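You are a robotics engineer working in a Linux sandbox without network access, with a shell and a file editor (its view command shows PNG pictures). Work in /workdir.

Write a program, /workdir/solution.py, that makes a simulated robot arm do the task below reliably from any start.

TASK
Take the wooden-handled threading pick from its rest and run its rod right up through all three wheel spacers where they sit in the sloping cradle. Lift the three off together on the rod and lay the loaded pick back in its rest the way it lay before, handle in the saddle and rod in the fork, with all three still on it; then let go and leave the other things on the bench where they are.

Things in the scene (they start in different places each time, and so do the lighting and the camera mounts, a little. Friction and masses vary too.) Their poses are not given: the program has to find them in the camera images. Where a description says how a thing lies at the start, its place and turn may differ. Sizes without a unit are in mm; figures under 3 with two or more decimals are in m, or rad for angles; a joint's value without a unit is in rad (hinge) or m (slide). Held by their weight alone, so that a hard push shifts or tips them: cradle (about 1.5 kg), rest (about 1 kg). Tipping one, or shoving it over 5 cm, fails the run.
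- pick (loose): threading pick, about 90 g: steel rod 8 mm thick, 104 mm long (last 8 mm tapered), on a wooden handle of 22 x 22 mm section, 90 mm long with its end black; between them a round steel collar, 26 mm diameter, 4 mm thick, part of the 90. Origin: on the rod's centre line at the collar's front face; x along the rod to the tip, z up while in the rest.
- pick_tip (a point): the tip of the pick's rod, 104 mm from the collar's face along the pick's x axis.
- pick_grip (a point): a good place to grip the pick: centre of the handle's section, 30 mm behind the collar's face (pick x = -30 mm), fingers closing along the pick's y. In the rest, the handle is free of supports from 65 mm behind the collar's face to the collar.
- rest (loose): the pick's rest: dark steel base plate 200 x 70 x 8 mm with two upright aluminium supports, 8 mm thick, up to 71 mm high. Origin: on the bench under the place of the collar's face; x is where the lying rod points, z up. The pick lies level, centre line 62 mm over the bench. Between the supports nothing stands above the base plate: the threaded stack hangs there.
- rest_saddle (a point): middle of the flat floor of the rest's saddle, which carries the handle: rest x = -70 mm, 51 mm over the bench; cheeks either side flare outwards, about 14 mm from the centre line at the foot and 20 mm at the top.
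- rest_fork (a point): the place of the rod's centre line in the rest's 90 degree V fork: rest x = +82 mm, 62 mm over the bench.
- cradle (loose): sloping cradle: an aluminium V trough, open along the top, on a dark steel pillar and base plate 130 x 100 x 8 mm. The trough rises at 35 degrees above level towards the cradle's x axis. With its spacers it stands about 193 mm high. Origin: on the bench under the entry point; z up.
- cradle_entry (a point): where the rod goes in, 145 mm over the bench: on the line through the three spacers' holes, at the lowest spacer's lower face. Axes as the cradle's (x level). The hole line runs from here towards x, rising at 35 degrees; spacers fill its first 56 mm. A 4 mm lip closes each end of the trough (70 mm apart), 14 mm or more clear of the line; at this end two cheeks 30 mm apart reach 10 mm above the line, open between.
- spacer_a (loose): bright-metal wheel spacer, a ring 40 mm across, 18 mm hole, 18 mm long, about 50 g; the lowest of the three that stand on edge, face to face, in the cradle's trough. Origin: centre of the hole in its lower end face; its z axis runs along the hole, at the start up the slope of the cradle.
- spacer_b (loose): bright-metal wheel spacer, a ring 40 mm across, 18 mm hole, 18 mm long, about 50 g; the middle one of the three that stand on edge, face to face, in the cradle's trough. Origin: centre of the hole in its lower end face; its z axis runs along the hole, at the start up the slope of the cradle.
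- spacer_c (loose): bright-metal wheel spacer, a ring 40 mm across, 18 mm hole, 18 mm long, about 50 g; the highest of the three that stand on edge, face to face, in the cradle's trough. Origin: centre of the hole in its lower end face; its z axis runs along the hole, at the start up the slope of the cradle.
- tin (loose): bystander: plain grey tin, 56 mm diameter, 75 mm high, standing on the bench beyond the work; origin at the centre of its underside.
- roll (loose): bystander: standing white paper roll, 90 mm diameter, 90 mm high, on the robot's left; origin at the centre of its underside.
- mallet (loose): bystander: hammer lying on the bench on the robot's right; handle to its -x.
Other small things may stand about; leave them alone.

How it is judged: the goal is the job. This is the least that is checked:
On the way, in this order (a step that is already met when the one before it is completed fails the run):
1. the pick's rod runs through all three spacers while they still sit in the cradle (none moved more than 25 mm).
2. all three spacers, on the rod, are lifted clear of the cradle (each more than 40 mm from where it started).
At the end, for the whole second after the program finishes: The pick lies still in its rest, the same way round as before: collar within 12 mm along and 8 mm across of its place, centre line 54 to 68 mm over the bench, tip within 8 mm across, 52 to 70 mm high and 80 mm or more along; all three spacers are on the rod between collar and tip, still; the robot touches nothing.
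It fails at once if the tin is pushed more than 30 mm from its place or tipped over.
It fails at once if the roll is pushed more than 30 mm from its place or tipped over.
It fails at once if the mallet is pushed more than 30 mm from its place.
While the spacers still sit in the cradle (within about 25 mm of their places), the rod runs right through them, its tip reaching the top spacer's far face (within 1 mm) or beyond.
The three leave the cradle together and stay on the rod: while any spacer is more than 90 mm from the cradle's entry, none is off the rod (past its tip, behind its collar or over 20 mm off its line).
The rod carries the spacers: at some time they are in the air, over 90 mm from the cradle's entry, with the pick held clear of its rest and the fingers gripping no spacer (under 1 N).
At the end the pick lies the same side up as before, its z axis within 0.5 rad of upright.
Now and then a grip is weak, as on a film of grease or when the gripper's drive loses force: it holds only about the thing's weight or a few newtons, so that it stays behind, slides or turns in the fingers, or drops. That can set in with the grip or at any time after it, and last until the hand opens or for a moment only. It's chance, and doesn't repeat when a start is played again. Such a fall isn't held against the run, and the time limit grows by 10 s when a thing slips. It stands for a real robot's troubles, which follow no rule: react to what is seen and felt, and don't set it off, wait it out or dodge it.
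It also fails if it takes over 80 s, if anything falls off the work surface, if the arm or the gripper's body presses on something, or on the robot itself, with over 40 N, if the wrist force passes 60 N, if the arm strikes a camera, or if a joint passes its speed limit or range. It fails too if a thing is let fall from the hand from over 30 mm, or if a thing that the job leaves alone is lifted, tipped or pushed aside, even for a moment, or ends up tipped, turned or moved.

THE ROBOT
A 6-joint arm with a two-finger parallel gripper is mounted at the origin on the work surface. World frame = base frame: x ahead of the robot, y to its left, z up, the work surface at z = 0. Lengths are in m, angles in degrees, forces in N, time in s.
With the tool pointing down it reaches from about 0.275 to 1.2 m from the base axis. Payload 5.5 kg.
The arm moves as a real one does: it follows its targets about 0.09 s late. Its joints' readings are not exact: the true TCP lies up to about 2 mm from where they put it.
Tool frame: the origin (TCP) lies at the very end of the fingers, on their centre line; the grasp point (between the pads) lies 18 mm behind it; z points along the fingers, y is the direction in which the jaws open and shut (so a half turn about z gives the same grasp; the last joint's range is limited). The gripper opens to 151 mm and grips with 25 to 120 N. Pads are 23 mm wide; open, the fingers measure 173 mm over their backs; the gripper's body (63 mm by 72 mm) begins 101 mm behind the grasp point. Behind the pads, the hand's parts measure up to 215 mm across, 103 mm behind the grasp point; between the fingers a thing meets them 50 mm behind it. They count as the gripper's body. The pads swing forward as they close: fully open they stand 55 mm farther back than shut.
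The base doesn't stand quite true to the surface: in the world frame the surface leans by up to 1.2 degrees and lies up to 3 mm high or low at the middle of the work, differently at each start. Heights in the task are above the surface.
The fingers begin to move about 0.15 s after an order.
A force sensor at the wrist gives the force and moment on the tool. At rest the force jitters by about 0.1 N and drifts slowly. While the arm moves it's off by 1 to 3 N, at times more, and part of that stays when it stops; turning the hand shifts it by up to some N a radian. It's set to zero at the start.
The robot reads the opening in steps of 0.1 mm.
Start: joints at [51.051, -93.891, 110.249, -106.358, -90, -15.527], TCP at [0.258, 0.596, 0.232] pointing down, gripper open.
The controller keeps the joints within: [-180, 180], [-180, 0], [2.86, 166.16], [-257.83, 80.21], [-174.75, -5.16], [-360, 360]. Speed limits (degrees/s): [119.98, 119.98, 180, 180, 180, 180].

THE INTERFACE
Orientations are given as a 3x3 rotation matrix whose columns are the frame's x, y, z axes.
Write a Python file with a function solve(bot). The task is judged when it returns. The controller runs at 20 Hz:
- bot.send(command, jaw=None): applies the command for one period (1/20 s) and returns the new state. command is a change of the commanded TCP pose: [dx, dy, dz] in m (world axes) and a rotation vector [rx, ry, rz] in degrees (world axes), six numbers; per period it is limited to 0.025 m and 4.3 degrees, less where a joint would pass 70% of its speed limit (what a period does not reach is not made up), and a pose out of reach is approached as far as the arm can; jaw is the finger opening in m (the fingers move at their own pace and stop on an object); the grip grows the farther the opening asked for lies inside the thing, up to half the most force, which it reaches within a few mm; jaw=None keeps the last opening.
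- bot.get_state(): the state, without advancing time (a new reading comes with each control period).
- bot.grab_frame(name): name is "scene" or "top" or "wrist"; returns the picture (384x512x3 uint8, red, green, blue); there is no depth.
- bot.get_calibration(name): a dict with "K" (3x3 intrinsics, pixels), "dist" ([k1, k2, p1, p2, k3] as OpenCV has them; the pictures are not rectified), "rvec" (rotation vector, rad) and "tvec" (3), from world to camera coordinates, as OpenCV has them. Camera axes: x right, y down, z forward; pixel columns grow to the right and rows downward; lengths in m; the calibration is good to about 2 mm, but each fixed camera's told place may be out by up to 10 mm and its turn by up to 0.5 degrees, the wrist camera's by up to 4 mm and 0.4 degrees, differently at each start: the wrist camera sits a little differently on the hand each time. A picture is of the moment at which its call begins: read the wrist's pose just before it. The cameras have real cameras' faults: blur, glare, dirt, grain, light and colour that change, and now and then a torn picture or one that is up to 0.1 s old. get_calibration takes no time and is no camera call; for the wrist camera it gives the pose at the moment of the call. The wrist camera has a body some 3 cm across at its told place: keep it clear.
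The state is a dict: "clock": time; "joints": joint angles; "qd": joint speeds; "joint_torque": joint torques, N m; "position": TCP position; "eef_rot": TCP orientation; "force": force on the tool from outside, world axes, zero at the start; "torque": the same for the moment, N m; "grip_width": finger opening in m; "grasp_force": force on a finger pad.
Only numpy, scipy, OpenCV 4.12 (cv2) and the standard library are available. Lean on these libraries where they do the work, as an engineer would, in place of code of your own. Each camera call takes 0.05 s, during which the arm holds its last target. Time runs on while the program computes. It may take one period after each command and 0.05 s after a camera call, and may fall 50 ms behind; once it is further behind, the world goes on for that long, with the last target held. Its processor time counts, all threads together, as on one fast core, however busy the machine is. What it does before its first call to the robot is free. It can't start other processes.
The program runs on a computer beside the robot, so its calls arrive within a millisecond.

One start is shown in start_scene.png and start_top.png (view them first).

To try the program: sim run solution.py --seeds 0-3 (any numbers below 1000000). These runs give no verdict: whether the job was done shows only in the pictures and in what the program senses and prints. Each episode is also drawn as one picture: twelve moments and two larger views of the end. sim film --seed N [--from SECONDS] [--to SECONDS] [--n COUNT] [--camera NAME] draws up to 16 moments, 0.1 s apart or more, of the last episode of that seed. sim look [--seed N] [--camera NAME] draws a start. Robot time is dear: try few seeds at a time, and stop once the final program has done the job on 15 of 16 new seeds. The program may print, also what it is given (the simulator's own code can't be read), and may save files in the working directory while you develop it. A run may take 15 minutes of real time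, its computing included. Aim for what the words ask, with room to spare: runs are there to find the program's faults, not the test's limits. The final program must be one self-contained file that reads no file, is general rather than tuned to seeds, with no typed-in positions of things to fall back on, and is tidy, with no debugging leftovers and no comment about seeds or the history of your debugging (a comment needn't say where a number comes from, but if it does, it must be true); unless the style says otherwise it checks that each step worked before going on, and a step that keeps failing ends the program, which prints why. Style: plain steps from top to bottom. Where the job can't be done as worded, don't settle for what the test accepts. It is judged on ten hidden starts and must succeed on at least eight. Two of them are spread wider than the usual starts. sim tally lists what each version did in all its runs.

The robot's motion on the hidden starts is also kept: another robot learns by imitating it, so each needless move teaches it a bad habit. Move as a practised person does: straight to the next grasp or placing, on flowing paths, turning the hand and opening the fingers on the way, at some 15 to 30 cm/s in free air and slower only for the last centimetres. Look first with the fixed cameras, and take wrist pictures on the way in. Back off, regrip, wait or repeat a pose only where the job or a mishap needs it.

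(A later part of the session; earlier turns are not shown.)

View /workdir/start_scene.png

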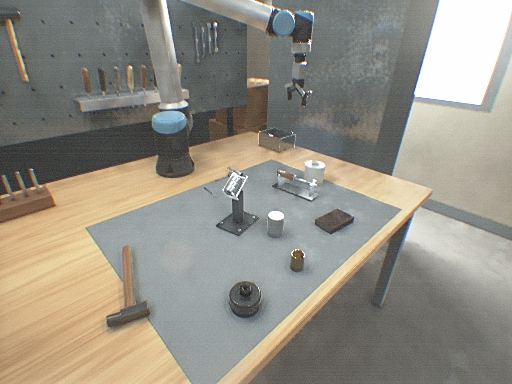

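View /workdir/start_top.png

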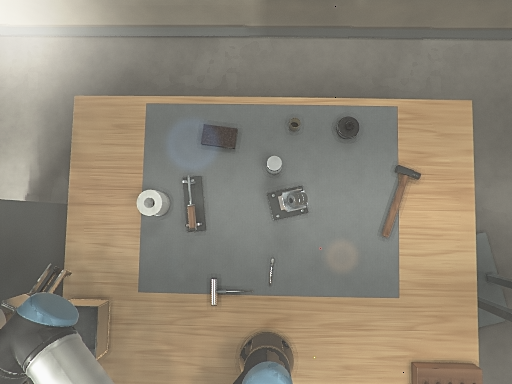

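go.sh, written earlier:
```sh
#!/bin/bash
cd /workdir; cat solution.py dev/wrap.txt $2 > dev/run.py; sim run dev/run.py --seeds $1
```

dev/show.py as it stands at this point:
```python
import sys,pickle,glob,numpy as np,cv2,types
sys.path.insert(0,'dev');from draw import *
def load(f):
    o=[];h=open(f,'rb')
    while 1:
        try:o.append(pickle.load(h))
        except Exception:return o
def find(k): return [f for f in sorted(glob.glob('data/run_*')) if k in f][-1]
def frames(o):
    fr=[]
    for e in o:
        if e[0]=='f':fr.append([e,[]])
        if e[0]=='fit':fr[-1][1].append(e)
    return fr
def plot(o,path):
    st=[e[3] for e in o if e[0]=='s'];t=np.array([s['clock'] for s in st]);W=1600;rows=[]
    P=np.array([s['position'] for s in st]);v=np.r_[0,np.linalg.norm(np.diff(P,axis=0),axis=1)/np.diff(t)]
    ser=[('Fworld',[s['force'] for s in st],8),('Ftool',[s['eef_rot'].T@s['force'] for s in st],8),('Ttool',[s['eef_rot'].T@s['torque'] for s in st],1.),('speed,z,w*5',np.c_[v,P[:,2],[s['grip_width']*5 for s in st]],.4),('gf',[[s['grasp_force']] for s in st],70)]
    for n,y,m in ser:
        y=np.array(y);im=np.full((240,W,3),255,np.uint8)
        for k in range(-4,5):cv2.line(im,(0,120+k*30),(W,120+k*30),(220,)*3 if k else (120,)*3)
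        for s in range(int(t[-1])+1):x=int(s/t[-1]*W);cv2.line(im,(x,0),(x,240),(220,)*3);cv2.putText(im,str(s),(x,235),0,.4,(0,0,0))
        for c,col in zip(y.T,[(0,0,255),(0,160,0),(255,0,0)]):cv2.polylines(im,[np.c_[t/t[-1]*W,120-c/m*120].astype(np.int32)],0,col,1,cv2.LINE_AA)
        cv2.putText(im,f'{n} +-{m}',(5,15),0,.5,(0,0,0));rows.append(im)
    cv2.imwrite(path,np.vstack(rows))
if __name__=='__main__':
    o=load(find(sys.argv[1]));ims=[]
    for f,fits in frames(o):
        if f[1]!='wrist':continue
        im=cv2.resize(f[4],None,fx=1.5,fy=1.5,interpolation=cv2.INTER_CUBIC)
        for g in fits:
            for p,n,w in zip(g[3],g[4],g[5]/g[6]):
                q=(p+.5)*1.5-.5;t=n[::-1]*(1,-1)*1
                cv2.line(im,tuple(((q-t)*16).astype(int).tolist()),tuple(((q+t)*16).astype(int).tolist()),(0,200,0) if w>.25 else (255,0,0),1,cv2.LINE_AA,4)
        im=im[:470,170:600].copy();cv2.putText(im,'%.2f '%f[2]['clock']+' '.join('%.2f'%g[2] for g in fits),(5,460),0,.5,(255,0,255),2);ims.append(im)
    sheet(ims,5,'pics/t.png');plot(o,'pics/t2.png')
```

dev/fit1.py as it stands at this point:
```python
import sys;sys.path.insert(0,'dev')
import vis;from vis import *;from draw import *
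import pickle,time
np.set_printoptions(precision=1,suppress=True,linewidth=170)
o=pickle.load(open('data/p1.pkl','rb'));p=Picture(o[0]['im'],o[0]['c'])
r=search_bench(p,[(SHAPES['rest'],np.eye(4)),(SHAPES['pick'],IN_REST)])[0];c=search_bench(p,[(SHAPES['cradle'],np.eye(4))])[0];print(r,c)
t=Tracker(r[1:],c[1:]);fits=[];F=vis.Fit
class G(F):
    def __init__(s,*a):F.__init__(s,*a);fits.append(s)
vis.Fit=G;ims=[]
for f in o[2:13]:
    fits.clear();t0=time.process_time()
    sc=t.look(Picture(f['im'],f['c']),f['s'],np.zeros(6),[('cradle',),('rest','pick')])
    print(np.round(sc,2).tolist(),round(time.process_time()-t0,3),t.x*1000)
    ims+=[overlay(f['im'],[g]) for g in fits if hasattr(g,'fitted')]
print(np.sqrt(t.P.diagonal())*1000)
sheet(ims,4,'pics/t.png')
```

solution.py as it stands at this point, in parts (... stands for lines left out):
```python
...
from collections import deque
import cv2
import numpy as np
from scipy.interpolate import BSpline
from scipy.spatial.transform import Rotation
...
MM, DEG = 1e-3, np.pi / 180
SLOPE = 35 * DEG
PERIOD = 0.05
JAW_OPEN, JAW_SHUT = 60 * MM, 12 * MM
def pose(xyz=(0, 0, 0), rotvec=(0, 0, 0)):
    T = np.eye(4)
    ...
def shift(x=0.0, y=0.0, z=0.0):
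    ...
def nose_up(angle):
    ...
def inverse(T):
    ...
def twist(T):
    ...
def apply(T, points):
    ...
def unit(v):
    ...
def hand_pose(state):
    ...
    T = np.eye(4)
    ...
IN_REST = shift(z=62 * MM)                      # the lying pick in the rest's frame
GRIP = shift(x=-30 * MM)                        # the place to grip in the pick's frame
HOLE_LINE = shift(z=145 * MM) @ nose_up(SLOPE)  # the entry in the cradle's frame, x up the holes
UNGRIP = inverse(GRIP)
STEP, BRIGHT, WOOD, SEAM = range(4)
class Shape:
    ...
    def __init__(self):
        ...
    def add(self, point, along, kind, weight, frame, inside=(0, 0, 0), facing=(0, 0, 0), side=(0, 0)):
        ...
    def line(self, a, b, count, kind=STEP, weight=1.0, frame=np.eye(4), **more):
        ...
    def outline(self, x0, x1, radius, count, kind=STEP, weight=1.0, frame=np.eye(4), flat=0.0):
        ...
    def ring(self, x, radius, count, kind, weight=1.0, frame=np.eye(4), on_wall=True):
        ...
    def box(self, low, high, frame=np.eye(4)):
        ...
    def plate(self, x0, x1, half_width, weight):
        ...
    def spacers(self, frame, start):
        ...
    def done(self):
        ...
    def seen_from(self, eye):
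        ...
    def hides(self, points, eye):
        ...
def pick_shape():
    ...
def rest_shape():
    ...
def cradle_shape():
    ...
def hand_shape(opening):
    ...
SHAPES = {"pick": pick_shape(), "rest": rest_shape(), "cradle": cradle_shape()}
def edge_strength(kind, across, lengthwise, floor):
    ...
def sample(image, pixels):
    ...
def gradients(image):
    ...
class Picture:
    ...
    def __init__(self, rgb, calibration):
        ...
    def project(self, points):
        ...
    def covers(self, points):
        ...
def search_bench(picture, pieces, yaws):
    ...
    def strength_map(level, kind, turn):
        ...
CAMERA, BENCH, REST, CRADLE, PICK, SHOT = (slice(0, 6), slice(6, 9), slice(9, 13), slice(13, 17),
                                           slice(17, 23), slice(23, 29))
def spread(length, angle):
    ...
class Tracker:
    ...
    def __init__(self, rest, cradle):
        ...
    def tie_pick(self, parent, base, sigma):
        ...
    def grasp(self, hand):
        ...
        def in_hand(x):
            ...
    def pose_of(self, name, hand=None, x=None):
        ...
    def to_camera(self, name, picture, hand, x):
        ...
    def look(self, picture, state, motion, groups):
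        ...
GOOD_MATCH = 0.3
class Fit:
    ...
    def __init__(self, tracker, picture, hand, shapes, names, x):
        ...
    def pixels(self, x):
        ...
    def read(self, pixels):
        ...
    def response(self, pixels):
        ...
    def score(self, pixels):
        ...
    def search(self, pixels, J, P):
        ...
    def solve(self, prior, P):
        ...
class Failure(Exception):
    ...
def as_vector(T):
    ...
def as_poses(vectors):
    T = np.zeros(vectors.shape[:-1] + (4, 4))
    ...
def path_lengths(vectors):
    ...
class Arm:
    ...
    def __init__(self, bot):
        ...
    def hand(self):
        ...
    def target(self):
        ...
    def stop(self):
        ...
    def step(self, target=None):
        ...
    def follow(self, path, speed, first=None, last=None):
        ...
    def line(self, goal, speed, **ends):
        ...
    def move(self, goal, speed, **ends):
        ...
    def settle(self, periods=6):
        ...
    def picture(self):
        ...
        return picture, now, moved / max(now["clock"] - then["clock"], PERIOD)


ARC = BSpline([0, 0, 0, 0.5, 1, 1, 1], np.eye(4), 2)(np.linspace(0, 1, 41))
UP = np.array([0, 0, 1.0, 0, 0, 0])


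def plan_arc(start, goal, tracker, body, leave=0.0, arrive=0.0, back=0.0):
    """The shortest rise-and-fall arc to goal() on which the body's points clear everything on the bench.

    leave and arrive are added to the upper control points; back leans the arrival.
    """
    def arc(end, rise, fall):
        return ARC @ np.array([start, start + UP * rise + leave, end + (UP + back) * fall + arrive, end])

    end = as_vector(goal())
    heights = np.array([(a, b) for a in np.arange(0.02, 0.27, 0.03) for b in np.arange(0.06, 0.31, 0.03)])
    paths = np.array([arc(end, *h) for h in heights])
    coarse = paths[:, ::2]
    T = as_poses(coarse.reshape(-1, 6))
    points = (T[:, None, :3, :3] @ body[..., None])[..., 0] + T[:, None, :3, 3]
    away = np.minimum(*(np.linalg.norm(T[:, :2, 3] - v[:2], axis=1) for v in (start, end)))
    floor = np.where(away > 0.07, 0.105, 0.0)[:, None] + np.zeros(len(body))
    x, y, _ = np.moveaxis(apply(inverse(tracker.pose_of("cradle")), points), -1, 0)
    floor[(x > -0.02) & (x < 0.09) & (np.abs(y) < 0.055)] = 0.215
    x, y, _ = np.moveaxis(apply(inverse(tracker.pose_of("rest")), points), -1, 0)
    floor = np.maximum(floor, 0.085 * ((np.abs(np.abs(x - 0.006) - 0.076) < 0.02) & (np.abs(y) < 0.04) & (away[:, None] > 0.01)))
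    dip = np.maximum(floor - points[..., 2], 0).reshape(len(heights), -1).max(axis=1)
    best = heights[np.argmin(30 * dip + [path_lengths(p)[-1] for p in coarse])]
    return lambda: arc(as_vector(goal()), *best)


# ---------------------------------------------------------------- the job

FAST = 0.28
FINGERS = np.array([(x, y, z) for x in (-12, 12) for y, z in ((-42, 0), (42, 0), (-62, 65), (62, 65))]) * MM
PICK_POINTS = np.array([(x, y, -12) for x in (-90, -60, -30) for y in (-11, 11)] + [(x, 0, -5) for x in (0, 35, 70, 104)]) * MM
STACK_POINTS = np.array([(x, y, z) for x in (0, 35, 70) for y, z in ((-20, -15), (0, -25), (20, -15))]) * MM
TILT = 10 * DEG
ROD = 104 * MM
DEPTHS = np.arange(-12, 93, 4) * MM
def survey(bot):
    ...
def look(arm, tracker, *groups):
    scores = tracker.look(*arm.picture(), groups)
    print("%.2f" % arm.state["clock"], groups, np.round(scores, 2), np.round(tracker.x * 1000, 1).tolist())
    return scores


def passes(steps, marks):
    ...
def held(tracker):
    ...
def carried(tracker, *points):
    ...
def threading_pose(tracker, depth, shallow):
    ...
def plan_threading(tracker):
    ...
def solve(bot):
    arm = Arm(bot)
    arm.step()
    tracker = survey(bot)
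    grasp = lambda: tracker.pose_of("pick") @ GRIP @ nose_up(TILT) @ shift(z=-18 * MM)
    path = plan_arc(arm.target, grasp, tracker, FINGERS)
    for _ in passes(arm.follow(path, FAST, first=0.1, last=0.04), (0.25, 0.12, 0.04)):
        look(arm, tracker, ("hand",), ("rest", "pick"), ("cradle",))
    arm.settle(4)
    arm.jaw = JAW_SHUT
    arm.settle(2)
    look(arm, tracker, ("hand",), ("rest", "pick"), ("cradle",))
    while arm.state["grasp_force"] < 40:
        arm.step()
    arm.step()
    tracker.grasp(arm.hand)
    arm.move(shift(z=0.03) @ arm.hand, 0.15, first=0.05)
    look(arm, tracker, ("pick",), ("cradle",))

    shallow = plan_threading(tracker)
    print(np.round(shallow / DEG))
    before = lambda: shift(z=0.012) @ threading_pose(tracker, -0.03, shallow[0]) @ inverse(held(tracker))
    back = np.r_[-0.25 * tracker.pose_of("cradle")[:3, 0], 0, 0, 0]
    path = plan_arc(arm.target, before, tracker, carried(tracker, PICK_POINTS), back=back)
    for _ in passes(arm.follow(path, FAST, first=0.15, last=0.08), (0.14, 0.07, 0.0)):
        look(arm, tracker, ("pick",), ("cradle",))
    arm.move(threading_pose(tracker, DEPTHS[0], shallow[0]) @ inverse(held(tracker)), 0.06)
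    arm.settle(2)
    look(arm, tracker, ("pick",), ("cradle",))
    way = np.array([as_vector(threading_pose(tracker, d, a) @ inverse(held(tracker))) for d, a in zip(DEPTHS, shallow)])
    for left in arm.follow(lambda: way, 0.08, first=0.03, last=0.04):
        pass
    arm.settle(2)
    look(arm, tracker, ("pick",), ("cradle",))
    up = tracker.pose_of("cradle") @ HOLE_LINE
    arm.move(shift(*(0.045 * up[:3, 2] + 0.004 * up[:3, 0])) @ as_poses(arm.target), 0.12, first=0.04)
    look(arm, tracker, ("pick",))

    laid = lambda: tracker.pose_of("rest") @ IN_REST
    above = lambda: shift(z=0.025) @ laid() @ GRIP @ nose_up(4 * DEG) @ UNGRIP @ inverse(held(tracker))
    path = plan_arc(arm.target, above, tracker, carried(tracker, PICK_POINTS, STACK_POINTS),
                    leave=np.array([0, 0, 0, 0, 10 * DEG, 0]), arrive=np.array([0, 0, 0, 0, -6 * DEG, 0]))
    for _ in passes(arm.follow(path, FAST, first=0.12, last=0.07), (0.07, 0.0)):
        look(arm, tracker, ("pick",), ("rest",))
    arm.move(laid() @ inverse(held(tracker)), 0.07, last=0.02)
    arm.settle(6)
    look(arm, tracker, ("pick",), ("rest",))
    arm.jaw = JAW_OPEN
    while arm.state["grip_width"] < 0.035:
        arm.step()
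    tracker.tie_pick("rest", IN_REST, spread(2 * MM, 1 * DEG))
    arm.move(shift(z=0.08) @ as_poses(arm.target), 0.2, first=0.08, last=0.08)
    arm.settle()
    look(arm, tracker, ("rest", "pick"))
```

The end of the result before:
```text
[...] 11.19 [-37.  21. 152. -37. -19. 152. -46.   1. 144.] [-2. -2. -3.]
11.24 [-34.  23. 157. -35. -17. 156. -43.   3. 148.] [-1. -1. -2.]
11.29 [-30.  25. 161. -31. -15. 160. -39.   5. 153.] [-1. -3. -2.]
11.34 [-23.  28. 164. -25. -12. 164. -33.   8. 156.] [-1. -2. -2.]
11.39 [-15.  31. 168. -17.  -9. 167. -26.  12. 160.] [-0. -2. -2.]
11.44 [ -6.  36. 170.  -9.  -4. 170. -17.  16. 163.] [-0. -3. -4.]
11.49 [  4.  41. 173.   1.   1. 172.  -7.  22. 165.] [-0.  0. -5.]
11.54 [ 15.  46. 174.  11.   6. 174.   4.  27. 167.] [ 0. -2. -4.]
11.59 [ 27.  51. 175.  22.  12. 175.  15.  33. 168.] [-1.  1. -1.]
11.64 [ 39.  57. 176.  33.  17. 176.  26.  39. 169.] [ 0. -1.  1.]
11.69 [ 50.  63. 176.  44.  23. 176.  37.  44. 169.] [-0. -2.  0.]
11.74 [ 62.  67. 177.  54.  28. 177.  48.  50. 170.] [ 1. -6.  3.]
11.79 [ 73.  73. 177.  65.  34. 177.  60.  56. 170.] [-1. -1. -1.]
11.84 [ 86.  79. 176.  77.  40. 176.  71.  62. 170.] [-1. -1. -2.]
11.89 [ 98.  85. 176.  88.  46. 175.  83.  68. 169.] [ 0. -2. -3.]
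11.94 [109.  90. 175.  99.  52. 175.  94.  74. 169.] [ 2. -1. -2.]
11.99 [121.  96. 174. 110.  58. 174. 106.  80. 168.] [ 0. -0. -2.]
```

```bash
cd /workdir; python3 - <<'E'
s=open('solution.py').read()
i=s.index("def plan_arc");j=s.index("# ---------------------------------------------------------------- the job")
s=s[:i]+'''def over_supports(points, tracker, margin):
    """Which points lie over the rest's saddle or fork."""
    x, y, _ = np.moveaxis(apply(inverse(tracker.pose_of("rest")), points), -1, 0)
    return (np.abs(np.abs(x - 6 * MM) - 76 * MM) < 4 * MM + margin) & (np.abs(y) < 24 * MM + margin)


def plan_arc(start, goal, tracker, body, leave=0.0, arrive=0.0):
    """The shortest rise-and-fall arc to goal() on which the body's points clear everything on the bench.

    leave and arrive are added to the two upper control points. The arc follows goal() as it changes.
    """
    def arc(end, rise, fall):
        return ARC @ np.array([start, start + UP * rise + leave, end + UP * fall + arrive, end])

    end = as_vector(goal())
    heights = [(rise, fall) for rise in np.arange(0.02, 0.24, 0.035) for fall in np.arange(0.06, 0.28, 0.035)]
    paths = np.array([arc(end, *h) for h in heights])
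    T = as_poses(paths.reshape(-1, 6))
    points = body @ T[:, :3, :3].transpose(0, 2, 1) + T[:, None, :3, 3]
    away = np.minimum(*(np.linalg.norm(T[:, None, :2, 3] - v[:2], axis=-1) for v in (start, end)))
    x, y, _ = np.moveaxis(apply(inverse(tracker.pose_of("cradle")), points), -1, 0)
    over_trough = (x > -0.02) & (x < 0.085) & (np.abs(y) < 0.055)
    floor = np.maximum(over_trough * np.clip(0.185 + 0.7 * x, 0, 0.215), 0.105 * (away > 0.07))
    floor = np.maximum(floor, 0.085 * (over_supports(points, tracker, 0.015) & (away > 0.01)))
    dips = np.maximum(floor - points[..., 2], 0).max(axis=1).reshape(len(heights), -1).sum(axis=1)
    best = heights[np.argmin(10 * dips + [path_lengths(p)[-1] for p in paths])]
    return lambda: arc(as_vector(goal()), *best)


'''+s[j:]
s=s.replace("back = np.r_[-0.25 * tracker","back = np.r_[-0.03 * tracker").replace("back=back","arrive=back")
s=s.replace("leave=np.array([0, 0, 0, 0, 10 * DEG, 0])","leave=back + (0, 0, 0, 0, 10 * DEG, 0)")
s=s.replace('''    while arm.state["grasp_force"] < 40:
        arm.step()''','''    for _ in range(12):
        if arm.state["grasp_force"] < 40:
            arm.step()''')
s=s.replace('''np.round(tracker.x * 1000, 1).tolist())''','''np.round(tracker.x[[0,1,2,6,9,10,12,13,14,16,17,19,21]] * 1000, 1).tolist(), round(arm.state["grasp_force"]))''')
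open('solution.py','w').write(s)
E
cat >> dev/dry.py <<'E'
        # true clearance of the fingertips and the pick's underside from the trough's edges
        C=pose((r[6],r[7],0),(0,0,r[8]*DEG))@HOLE_LINE
        E=apply(C,np.array([(x,y,0) for x in np.arange(-4,75,3) for y in (-31,31)])*MM)
        B=np.array([(x,y,z) for x in (-12,0,12) for y in (-22,-11,0,11,22) for z in (0,-15)])*MM
        Pp=np.array([apply(t,B) for t in T]).reshape(-1,3)
        print('     finger-trough',np.linalg.norm(Pp[:,None]-E,axis=2).min().round(3))
E
python3 dev/dry.py; for s in 109 81 30 115; do dev/go.sh $s | cut -c1-200; done
```

```text
1 13.5 elbow 140.0 q5 -90.0 -56.0 spd [0.27 0.24 0.13 0.23 0.15 0.45] wr 0.431 zmax 0.249
     finger-trough 0.023
0 14.7 elbow 141.0 q5 -92.0 -58.0 spd [0.42 0.3  0.15 0.19 0.16 0.4 ] wr 0.387 zmax 0.25
     finger-trough 0.023
2 14.8 elbow 143.0 q5 -96.0 -59.0 spd [0.51 0.33 0.11 0.29 0.2  0.52] wr 0.336 zmax 0.249
     finger-trough 0.023
5 14.8 elbow 145.0 q5 -90.0 -52.0 spd [0.28 0.24 0.09 0.22 0.12 0.38] wr 0.34 zmax 0.249
     finger-trough 0.023
30 14.8 elbow 144.0 q5 -93.0 -62.0 spd [0.42 0.28 0.13 0.24 0.21 0.56] wr 0.332 zmax 0.266
     finger-trough 0.023
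51 13.9 elbow 146.0 q5 -90.0 -54.0 spd [0.41 0.22 0.11 0.23 0.11 0.34] wr 0.338 zmax 0.249
     finger-trough 0.023
55 12.6 elbow 141.0 q5 -90.0 -46.0 spd [0.29 0.17 0.1  0.21 0.14 0.46] wr 0.433 zmax 0.247
     finger-trough 0.023
59 12.7 elbow 142.0 q5 -90.0 -52.0 spd [0.31 0.21 0.1  0.29 0.17 0.53] wr 0.408 zmax 0.247
     finger-trough 0.023
67 13.7 elbow 143.0 q5 -90.0 -47.0 spd [0.35 0.2  0.11 0.15 0.13 0.35] wr 0.36 zmax 0.249
     finger-trough 0.023
77 13.5 elbow 148.0 q5 -90.0 -54.0 spd [0.31 0.26 0.11 0.22 0.16 0.5 ] wr 0.323 zmax 0.249
     finger-trough 0.023
79 14.1 elbow 148.0 q5 -90.0 -48.0 spd [0.39 0.22 0.11 0.21 0.12 0.34] wr 0.328 zmax 0.249
     finger-trough 0.023
81 14.4 elbow 147.0 q5 -90.0 -59.0 spd [0.32 0.24 0.1  0.25 0.16 0.47] wr 0.332 zmax 0.249
     finger-trough 0.023
93 13.2 elbow 148.0 q5 -90.0 -51.0 spd [0.33 0.27 0.12 0.18 0.14 0.45] wr 0.343 zmax 0.248
     finger-trough 0.023
95 12.9 elbow 143.0 q5 -90.0 -55.0 spd [0.35 0.25 0.1  0.32 0.16 0.55] wr 0.374 zmax 0.248
     finger-trough 0.023
109 12.9 elbow 144.0 q5 -90.0 -47.0 spd [0.29 0.25 0.13 0.18 0.14 0.43] wr 0.401 zmax 0.248
     finger-trough 0.023
28 13.9 elbow 148.0 q5 -90.0 -55.0 spd [0.49 0.31 0.15 0.18 0.16 0.42] wr 0.312 zmax 0.249
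     finger-trough 0.023
44 15.0 elbow 146.0 q5 -96.0 -62.0 spd [0.5  0.3  0.17 0.23 0.21 0.55] wr 0.324 zmax 0.25
     finger-trough 0.023
92 15.4 elbow 144.0 q5 -90.0 -55.0 spd [0.38 0.24 0.11 0.23 0.11 0.33] wr 0.314 zmax 0.25
     finger-trough 0.023
111 14.3 elbow 148.0 q5 -90.0 -65.0 spd [0.47 0.31 0.16 0.26 0.15 0.49] wr 0.322 zmax 0.257
     finger-trough 0.023
seed 109: ran (16.17 s, 0.57 s of it while the program computed)
  peaks (forces smoothed over 0.04 s; joint_speed as a share of its limit): {'wrist_N': 10.63, 'joint_speed': 0.43}
  printed:
    /workdir/data/run_1799217566945045322.pkl
    survey [ 0.755  0.525 -0.06   0.   ] [0.6   0.633 0.06  1.222]
    2.94 (('hand',), ('rest', 'pick'), ('cradle',)) [0.96 0.63 0.6 ] [1.9, 0.8, 0.5, 0.1, 529.3, -54.7, -17.4, 640.9, 61.8, 1185.4, -0.2, -0.0, -0.2] 0
    3.52 (('hand',), ('rest', 'pick'), ('cradle',)) [0.79 0.81 0.8 ] [1.8, 0.7, 0.5, 1.0, 529.5, -50.8, -12.7, 640.5, 64.8, 1189.1, -0.4, -0.0, -0.3] 0
    3.92 (('hand',), ('rest', 'pick'), ('cradle',)) [0.93 0.77 0.68] [1.9, 0.8, 0.6, 1.1, 529.4, -48.9, -6.7, 640.2, 67.6, 1191.7, -0.5, -0.0, -1.0] 0
    4.72 (('hand',), ('rest', 'pick'), ('cradle',)) [0.92 0.8  0.79] [2.0, 1.3, 0.9, 3.2, 528.0, -44.9, -2.8, 638.2, 72.6, 1196.8, -0.7, -0.1, -1.2] 0
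    5.52 (('pick',), ('cradle',)) [0.79 0.79] [1.9, 1.0, 0.8, 3.3, 528.1, -45.1, -5.9, 638.6, 72.1, 1194.1, 0.3, -0.3, -1.4] 59
    [17. 16. 15. 14. 13. 12. 12. 12. 11. 11. 11. 10. 10. 10. 10.  9.  8.  7.
      7.  6.  5.  4.  3.  0.  0.  0.  0.]
    6.42 (('pick',), ('cradle',)) [0.7  0.74] [1.9, 1.0, 0.8, 3.3, 528.1, -45.1, -5.5, 638.5, 72.2, 1193.8, 0.4, -0.4, -0.9] 59
    6.72 (('pick',), ('cradle',)) [0.72 0.68] [2.0, 1.0, 0.8, 3.3, 528.1, -45.0, -5.2, 638.3, 72.3, 1193.6, 0.4, -0.5, -0.1] 59
    7.22 (('pick',), ('cradle',)) [0.66 0.72] [2.1, 1.2, 0.7, 3.4, 527.9, -45.0, -4.5, 637.8, 72.4, 1194.5, 0.3, -0.4, 1.0] 59
    7.67 (('pick',), ('cradle',)) [0.63 0.7 ] [2.1, 1.2, 0.7, 3.4, 527.8, -45.0, -4.1, 637.6, 72.4, 1195.1, 0.3, -0.5, 1.4] 59
    9.87 (('pick',), ('cradle',)) [0.54 0.51] [2.2, 1.0, 0.5, 3.3, 527.8, -44.8, -1.6, 636.7, 73.1, 1198.0, 0.2, -0.8, 0.4] 59
    10.47 (('pick',),) [0.24] [2.2, 1.0, 0.5, 3.3, 527.8, -44.8, -1.6, 636.7, 73.1, 1198.0, 0.2, -0.8, 0.4] 59
    12.07 (('pick',), ('rest',)) [0.44 0.23] [2.1, 1.0, 0.5, 3.3, 527.8, -44.8, -1.6, 636.7, 73.1, 1198.0, 0.2, -0.8, 0.2] 59
    12.57 (('pick',), ('rest',)) [0.51 0.56] [2.1, 1.0, 0.5, 3.3, 527.9, -45.2, -1.8, 636.7, 73.1, 1198.0, 0.2, -0.9, 0.3] 59
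    13.57 (('pick',), ('rest',)) [0.52 0.71] [2.2, 1.0, 0.5, 3.2, 528.0, -46.1, -2.4, 636.6, 73.0, 1198.1, 0.2, -0.9, 0.3] 59
    14.87 (('rest', 'pick'),) [0.62] [2.1, 1.0, 0.5, 3.2, 528.0, -46.2, -3.4, 636.6, 73.0, 1198.1, 0.2, -1.3, 0.1] 0
seed 109 drawn, picture: /workdir/pics/film_7_109.png
1 run
seed 81: ran (17.47 s, 0.53 s of it while the program computed)
  peaks (forces smoothed over 0.04 s; joint_speed as a share of its limit): {'wrist_N': 7.56, 'joint_speed': 0.48}
  printed:
    /workdir/data/run_1799217626183694726.pkl
    survey [ 0.618  0.462 -0.117 -0.279] [0.565 0.426 0.066 1.361]
    3.27 (('hand',), ('rest', 'pick'), ('cradle',)) [0.82 0.67 0.59] [1.0, 2.5, 1.0, 2.3, 477.1, -120.1, -279.8, 437.7, 66.3, 1345.2, 0.2, 0.0, -0.3] 0
    3.83 (('hand',), ('rest', 'pick'), ('cradle',)) [0.83 0.73 0.59] [0.7, 2.6, 1.0, 2.0, 476.8, -118.4, -279.0, 437.3, 67.5, 1348.3, 0.0, 0.0, -0.4] 0
    4.22 (('hand',), ('rest', 'pick'), ('cradle',)) [0.9  0.81 0.61] [0.6, 2.6, 0.6, 1.3, 476.4, -119.4, -279.2, 437.1, 66.4, 1347.5, -0.1, 0.0, -0.7] 0
    5.03 (('hand',), ('rest', 'pick'), ('cradle',)) [0.91 0.8  0.88] [0.5, 2.5, 0.3, 1.0, 476.3, -119.2, -278.3, 436.9, 66.6, 1348.4, -0.1, 0.0, -1.2] 0
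    5.83 (('pick',), ('cradle',)) [0.77 0.82] [0.6, 2.5, 0.3, 0.9, 476.5, -119.3, -277.3, 436.9, 66.4, 1350.3, 0.4, -0.1, -0.6] 60
    [20. 19. 18. 18. 17. 16. 15. 15. 14. 14. 13.  4.  3.  2.  1.  0.  0.  0.
      0.  0.  0.  0.  0.  0.  0.  0.  0.]
    7.08 (('pick',), ('cradle',)) [0.63 0.67] [0.4, 2.2, 0.2, 1.0, 476.6, -119.1, -277.4, 437.2, 66.6, 1350.4, 0.5, -0.2, -3.1] 60
    7.38 (('pick',), ('cradle',)) [0.68 0.78] [0.4, 2.0, 0.1, 1.0, 476.7, -119.0, -277.5, 437.3, 66.6, 1350.5, 0.5, -0.3, -4.5] 60
    7.88 (('pick',), ('cradle',)) [0.76 0.82] [0.4, 2.1, 0.1, 1.0, 476.6, -119.1, -277.3, 437.1, 66.5, 1350.4, 0.5, -0.2, -4.8] 60
    8.28 (('pick',), ('cradle',)) [0.73 0.82] [0.5, 2.1, -0.0, 0.8, 476.4, -119.1, -276.9, 436.6, 66.7, 1351.4, 0.4, -0.3, -5.2] 60
    10.78 (('pick',), ('cradle',)) [0.52 0.59] [0.5, 2.0, -0.1, 0.8, 476.4, -119.0, -275.5, 436.0, 66.7, 1353.1, 0.4, -0.4, -5.5] 60
    11.38 (('pick',),) [0.43] [0.5, 2.0, -0.1, 0.8, 476.4, -119.0, -275.4, 436.0, 66.7, 1353.1, 0.4, -0.5, -5.7] 60
    13.38 (('pick',), ('rest',)) [0.46 0.55] [0.5, 2.0, -0.1, 0.7, 476.3, -118.9, -275.4, 436.0, 66.7, 1353.2, 0.4, -0.5, -5.8] 60
    13.88 (('pick',), ('rest',)) [0.53 0.71] [0.5, 2.0, -0.1, 0.8, 476.3, -118.9, -275.1, 436.0, 66.7, 1353.2, 0.4, -0.4, -6.2] 60
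    14.88 (('pick',), ('rest',)) [0.54 0.75] [0.5, 1.9, -0.1, 0.7, 476.5, -118.9, -274.9, 436.0, 66.7, 1353.3, 0.4, -0.5, -6.6] 60
    16.18 (('rest', 'pick'),) [0.67] [0.5, 1.9, -0.1, 0.7, 476.5, -118.9, -274.9, 436.0, 66.7, 1353.4, -0.0, -0.4, -6.4] 0
seed 81 drawn, picture: /workdir/pics/film_8_81.png
1 run
seed 30: ran (18.12 s, 0.62 s of it while the program computed)
  peaks (forces smoothed over 0.04 s; joint_speed as a share of its limit): {'wrist_N': 7.61, 'joint_speed': 0.55}
  printed:
    /workdir/data/run_1799217678368626706.pkl
    survey [ 0.654  0.507  0.126 -0.279] [ 0.655  0.468 -0.06   1.92 ]
    2.55 (('hand',), ('rest', 'pick'), ('cradle',)) [0.94 0.74 0.8 ] [-0.6, 3.0, 2.5, -1.6, 515.5, 127.9, -278.3, 476.7, -59.5, 1899.8, -0.0, 0.0, -0.4] 0
    3.12 (('hand',), ('rest', 'pick'), ('cradle',)) [0.94 0.74 0.73] [-0.6, 3.3, 2.8, -1.6, 515.6, 127.1, -275.6, 476.5, -59.5, 1902.0, 0.1, -0.0, -0.3] 0
    3.52 (('hand',), ('rest', 'pick'), ('cradle',)) [0.68 0.78 0.66] [-0.7, 3.7, 2.9, -1.7, 515.3, 127.1, -273.7, 476.0, -58.8, 1904.0, 0.0, -0.0, -0.5] 0
    4.32 (('hand',), ('rest', 'pick'), ('cradle',)) [0.66 0.77 0.86] [-0.7, 4.0, 3.0, -0.8, 514.7, 128.5, -271.4, 475.7, -57.6, 1907.4, -0.0, -0.0, -0.9] 0
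    5.12 (('pick',), ('cradle',)) [0.8  0.82] [-0.7, 3.8, 3.0, -0.8, 514.8, 128.4, -273.2, 475.5, -57.7, 1905.5, 0.3, -0.3, -0.7] 60
    [12. 12. 12. 12. 11. 10.  9.  8.  7.  6.  5.  4.  3.  2.  1.  0.  0.  0.
      0.  0.  0.  0.  0.  0.  0.  0.  0.]
    7.57 (('pick',), ('cradle',)) [0.62 0.64] [-0.8, 3.5, 2.8, -0.7, 514.7, 128.1, -276.7, 473.4, -57.1, 1902.5, 0.3, -0.4, -3.3] 60
    7.87 (('pick',), ('cradle',)) [0.68 0.66] [-0.9, 3.5, 2.8, -0.7, 514.6, 128.1, -277.1, 473.2, -56.8, 1902.2, 0.3, -0.4, -3.6] 60
    8.37 (('pick',), ('cradle',)) [0.84 0.77] [-0.9, 3.3, 2.8, -0.8, 514.7, 128.1, -277.3, 473.2, -57.0, 1902.1, 0.4, -0.5, -4.5] 60
    8.77 (('pick',), ('cradle',)) [0.83 0.82] [-0.9, 3.3, 2.8, -0.7, 514.7, 128.1, -277.3, 473.2, -57.1, 1902.4, 0.4, -0.5, -4.7] 60
    10.77 (('pick',), ('cradle',)) [0.66 0.61] [-0.9, 3.3, 2.8, -0.7, 514.7, 128.1, -277.2, 473.1, -57.2, 1902.9, 0.4, -0.5, -4.9] 60
    11.37 (('pick',),) [0.56] [-0.9, 3.3, 2.8, -0.7, 514.7, 128.1, -277.2, 473.1, -57.2, 1902.9, 0.4, -0.4, -4.9] 60
    14.02 (('pick',), ('rest',)) [0.44 0.4 ] [-0.9, 3.3, 2.7, -0.7, 514.9, 129.0, -276.0, 473.1, -57.2, 1903.0, 0.4, -0.5, -4.9] 60
    14.52 (('pick',), ('rest',)) [0.47 0.74] [-0.9, 3.3, 2.8, -0.7, 514.6, 127.8, -276.3, 473.1, -57.2, 1903.1, 0.4, -0.5, -5.0] 60
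    15.52 (('pick',), ('rest',)) [0.47 0.84] [-0.8, 3.3, 2.7, -0.7, 514.6, 127.5, -276.7, 473.1, -57.2, 1903.1, 0.4, -0.5, -5.1] 60
    16.82 (('rest', 'pick'),) [0.64] [-0.9, 3.3, 2.7, -0.8, 514.6, 127.3, -276.6, 473.1, -57.2, 1903.1, -0.0, -1.7, -0.0] 0
seed 30 drawn, picture: /workdir/pics/film_9_30.png
1 run
seed 115: ran (18.3 s, 0.5 s of it while the program computed)
  peaks (forces smoothed over 0.04 s; joint_speed as a share of its limit): {'wrist_N': 8.42, 'joint_speed': 0.34}
  printed:
    /workdir/data/run_1799217746783052126.pkl
    survey [ 0.612  0.531 -0.204 -0.07 ] [0.365 0.579 0.213 1.85 ]
    3.40 (('hand',), ('rest', 'pick'), ('cradle',)) [0.95 0.8  0.74] [-1.2, -1.2, 4.3, -0.1, 535.4, -206.7, -62.8, 580.4, 213.9, 1868.8, 0.5, 0.0, -0.4] 0
    3.90 (('hand',), ('rest', 'pick'), ('cradle',)) [0.92 0.74 0.77] [-1.1, -0.8, 4.7, -0.1, 534.7, -207.8, -67.6, 580.9, 212.3, 1867.6, 0.4, 0.0, -0.6] 0
    4.30 (('hand',), ('rest', 'pick'), ('cradle',)) [0.92 0.77  nan] [-1.0, -0.3, 4.9, -0.3, 534.3, -208.7, -65.9, 581.0, 211.8, 1866.2, 0.4, 0.0, -1.3] 0
    5.10 (('hand',), ('rest', 'pick'), ('cradle',)) [0.92 0.8   nan] [-0.9, 0.2, 5.2, 0.0, 533.8, -207.9, -62.5, 580.2, 212.8, 1866.5, 0.3, 0.0, -2.2] 0
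    5.90 (('pick',), ('cradle',)) [0.92  nan] [-1.0, -0.0, 5.1, -0.1, 533.9, -208.1, -63.7, 580.7, 212.8, 1865.4, 0.3, -0.2, -1.6] 60
    [12. 12. 12. 12. 11. 10.  9.  8.  7.  6.  5.  4.  3.  2.  1.  0.  0.  0.
      0.  0.  0.  0.  0.  0.  0.  0.  0.]
    7.75 (('pick',), ('cradle',)) [0.73 0.88] [-1.0, -0.2, 5.1, -0.2, 534.0, -208.1, -64.1, 580.9, 212.6, 1865.7, 0.4, -0.3, -2.5] 60
    8.05 (('pick',), ('cradle',)) [0.75 0.77] [-0.9, -0.1, 5.1, 0.1, 534.0, -208.2, -64.3, 580.8, 212.0, 1866.2, 0.5, -0.3, -3.0] 60
    8.55 (('pick',), ('cradle',)) [0.77 0.81] [-0.9, 0.1, 5.1, 0.2, 533.9, -208.0, -63.5, 579.8, 212.5, 1872.8, 0.4, -0.3, -1.3] 60
    9.00 (('pick',), ('cradle',)) [0.81 0.84] [-0.9, -0.1, 5.0, 0.6, 533.9, -207.9, -63.8, 580.1, 212.2, 1873.1, 0.4, -0.4, -2.3] 60
    11.00 (('pick',), ('cradle',)) [0.52 0.59] [-1.0, -0.2, 5.0, 0.7, 534.0, -207.9, -64.3, 580.3, 211.9, 1872.7, 0.4, -0.5, -2.1] 60
    11.60 (('pick',),) [0.38] [-1.0, -0.2, 5.0, 0.7, 534.0, -208.0, -64.2, 580.3, 211.9, 1872.8, 0.5, -0.6, -2.1] 60
    14.15 (('pick',), ('rest',)) [0.49 0.72] [-1.0, -0.2, 5.0, 0.7, 534.4, -208.4, -64.4, 580.3, 211.9, 1872.8, 0.5, -0.6, -2.0] 60
    14.70 (('pick',), ('rest',)) [0.49 0.58] [-1.0, -0.2, 5.0, 0.6, 534.6, -208.8, -64.0, 580.3, 211.9, 1872.9, 0.5, -0.7, -2.4] 60
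    15.70 (('pick',), ('rest',)) [0.53 0.7 ] [-1.0, -0.2, 5.0, 0.6, 534.4, -209.2, -64.7, 580.3, 211.9, 1872.9, 0.5, -0.8, -2.9] 60
    17.00 (('rest', 'pick'),) [0.68] [-1.0, -0.3, 5.0, 0.6, 534.2, -209.3, -64.7, 580.2, 211.9, 1872.9, 0.6, -0.3, -3.3] 0
seed 115 drawn, picture: /workdir/pics/film_10_115.png
1 run
```

```bash
cd /workdir; cat > dev/multi.py <<'E'
import sys;sys.path[:0]=['.','dev']
from show import *
fs=sorted(glob.glob('data/run_*'))[-int(sys.argv[1]):];rows=[];ends=[]
for f in fs:
    o=load(f);plot(o,'/tmp/p.png');im=cv2.imread('/tmp/p.png');r=im[:240].copy()
    r=np.minimum(r,np.roll(im[720:960],115,axis=0)//2+128);cv2.putText(r,f[-12:-4],(200,15),0,.5,(0,0,0));rows.append(r)
    ends.append(cv2.resize([e for e in o if e[0]=='f' and e[1]=='wrist'][-1][4][30:290,165:365],None,fx=2,fy=2,interpolation=cv2.INTER_CUBIC))
cv2.imwrite('pics/t2.png',np.vstack(rows));sheet(ends,4,'pics/t.png')
E
python3 dev/multi.py 4
cat > dev/lag.py <<'E'
import sys;sys.path[:0]=['.','dev']
from show import *;from solution import *
np.set_printoptions(precision=1,suppress=True,linewidth=170)
def shots(o):
    out=[];prev=last=None;top=[]
    for e in o:
        if e[0]=='s':prev,last=last,e[3]
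        if e[0]=='f' and e[1]=='top':top.append(e)
        if e[0]=='f' and e[1]=='wrist':
            p=Picture(e[4],e[3]);mount=p.view@hand_pose(e[2])
            out.append((p,e[2],twist(mount@inverse(hand_pose(prev))@inverse(p.view))/max(e[2]['clock']-prev['clock'],.05)))
    return top,out
if __name__=='__main__':
  for f in sorted(glob.glob('data/run_*')):
    top,sh=shots(load(f));p=Picture(np.mean([e[4] for e in top],axis=0),top[0][3]);sec=np.arange(-76,77,4)*DEG
    t=Tracker(search_bench(p,[(SHAPES["rest"],np.eye(4)),(SHAPES["pick"],IN_REST)],sec)[1:],search_bench(p,[(SHAPES["cradle"],np.eye(4))],sec+90*DEG)[1:])
    for k in (3,3):t.look(*sh[k],[('hand',),('rest','pick'),('cradle',)])
    print(f)
    for p,s,m in sh[:3]:
        x=np.r_[t.x,np.zeros(6)];P=np.zeros((29,29));P[SHOT,SHOT]=np.diag(spread(.3*MM,.03*DEG)**2)+np.outer(m,m)*.06**2
        F=Fit(t,p,hand_pose(s),dict(SHAPES,hand=hand_shape(.06)),('rest','pick'),x);sc,x,_=F.solve(x,P)
        print(round(sc,2),'lag ms',round(1000*x[SHOT]@m/(m@m)),m*1000,x[SHOT]*1000)
E
python3 dev/lag.py
```

View /workdir/pics/t.png

View /workdir/pics/t2.png

```text
data/run_1799217361951316172.pkl
0.68 lag ms 2 [ 281.2  -22.2   49.5   60.4 -112.2  427.2] [ 0.6 -0.   0.1  0.1 -0.2  0.9]
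0.65 lag ms 4 [268.7 -72.   66.3  55.7 -95.8 400.6] [ 1.  -0.4  0.3  0.3 -0.4  1.4]
0.7 lag ms 4 [215.6 -90.1 104.3  42.8 -76.4 365.5] [ 0.9 -0.5  0.4  0.3 -0.4  1.6]
data/run_1799217362196259479.pkl
0.51 lag ms 7 [ 269.4   -8.2   76.1   98.4 -168.5  556.1] [ 2.  -0.1  0.5  0.8 -1.2  4.1]
0.6 lag ms 13 [ 246.9  -63.3   85.5   95.5 -133.6  529.9] [ 3.1 -1.   1.   1.4 -1.7  6.7]
0.65 lag ms 8 [197.2 -80.6 107.4  81.6 -98.7 456.6] [ 1.5 -0.7  0.8  0.7 -0.8  3.5]
data/run_1799217566945045322.pkl
0.57 lag ms 12 [ 282.3    8.5   57.3   61.9 -105.8  407.1] [ 3.5 -0.   0.7  0.9 -1.2  5. ]
0.81 lag ms 7 [266.  -49.3  76.2  57.7 -93.  406.6] [ 1.8 -0.5  0.4  0.6 -0.6  2.7]
0.77 lag ms 7 [179.4 -70.7 112.1  38.8 -56.4 288.8] [ 1.2 -0.6  0.7  0.3 -0.4  2. ]
data/run_1799217626183694726.pkl
0.68 lag ms 4 [ 273.7  -36.3   56.3   58.9 -115.   467.4] [ 1.1 -0.1  0.2  0.1 -0.5  1.9]
0.69 lag ms 5 [234.8 -95.2 108.6  60.4 -87.  427.5] [ 1.1 -0.4  0.5  0.3 -0.4  2. ]
0.79 lag ms 0 [121.4 -86.4 175.7  27.4 -46.1 244.8] [-0.   0.2 -0.1 -0.1  0.1 -0.1]
data/run_1799217678368626706.pkl
0.65 lag ms 3 [ 267.2  -33.2   47.9   74.6 -164.3  604.9] [ 0.7 -0.1  0.1  0.3 -0.5  1.7]
0.73 lag ms 7 [ 235.4  -97.4   69.    79.3 -138.2  587.6] [ 1.5 -0.9  0.4  0.8 -1.   4. ]
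0.78 lag ms 6 [ 152.3 -107.8  119.9   59.8  -77.9  429. ] [ 0.8 -0.7  0.7  0.4 -0.5  2.4]
data/run_1799217746783052126.pkl
0.71 lag ms 4 [283.8  -3.8  50.7  53.1 -92.5 368.1] [ 1.3 -0.1  0.2  0.3 -0.4  1.6]
0.68 lag ms 5 [272.2 -51.8  69.5  49.2 -80.8 357.8] [ 1.5 -0.4  0.3  0.4 -0.4  1.9]
0.74 lag ms 6 [202.5 -72.4 103.8  33.3 -54.2 288.6] [ 1.3 -0.6  0.6  0.3 -0.3  1.8]
```

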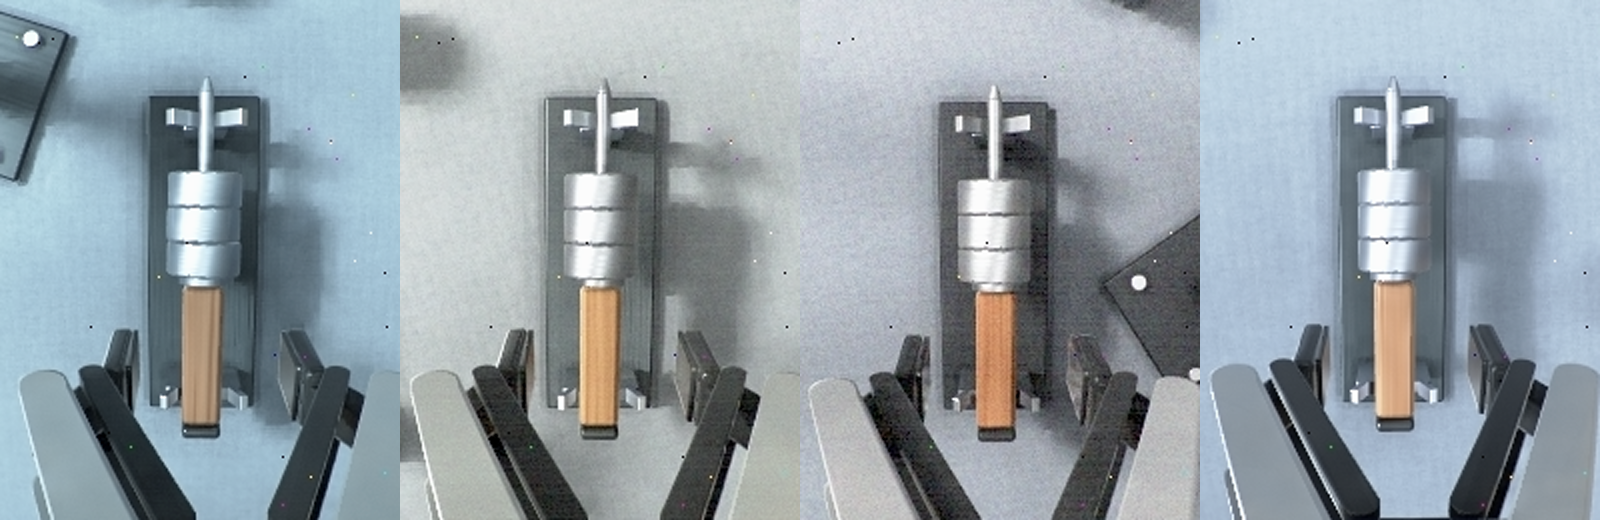

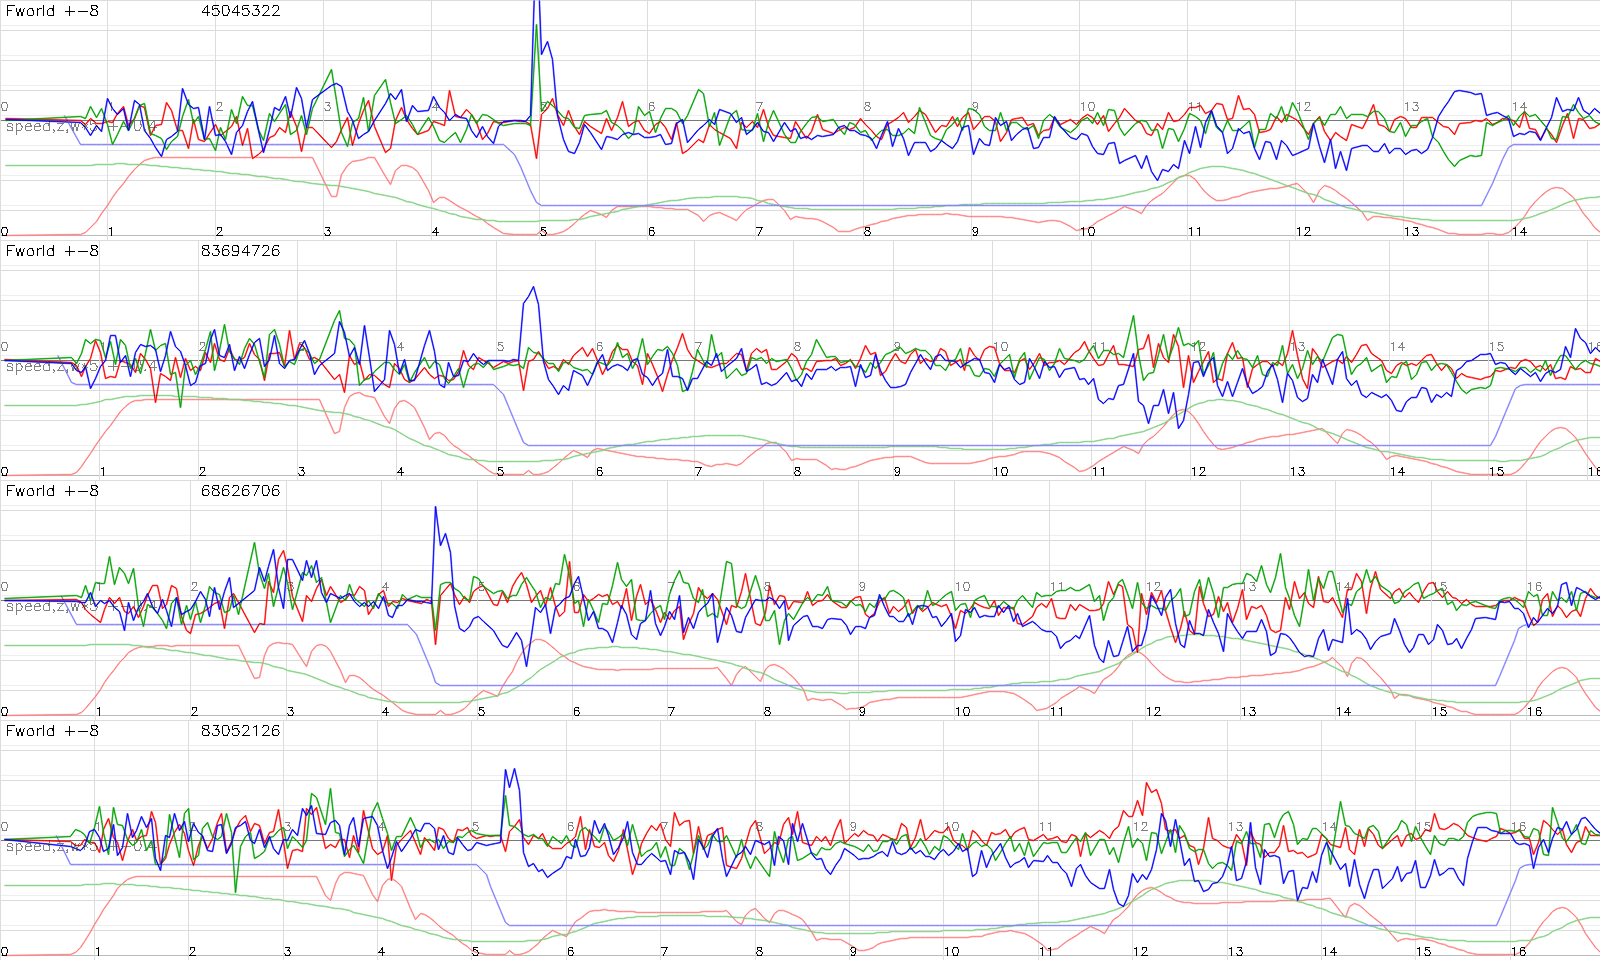

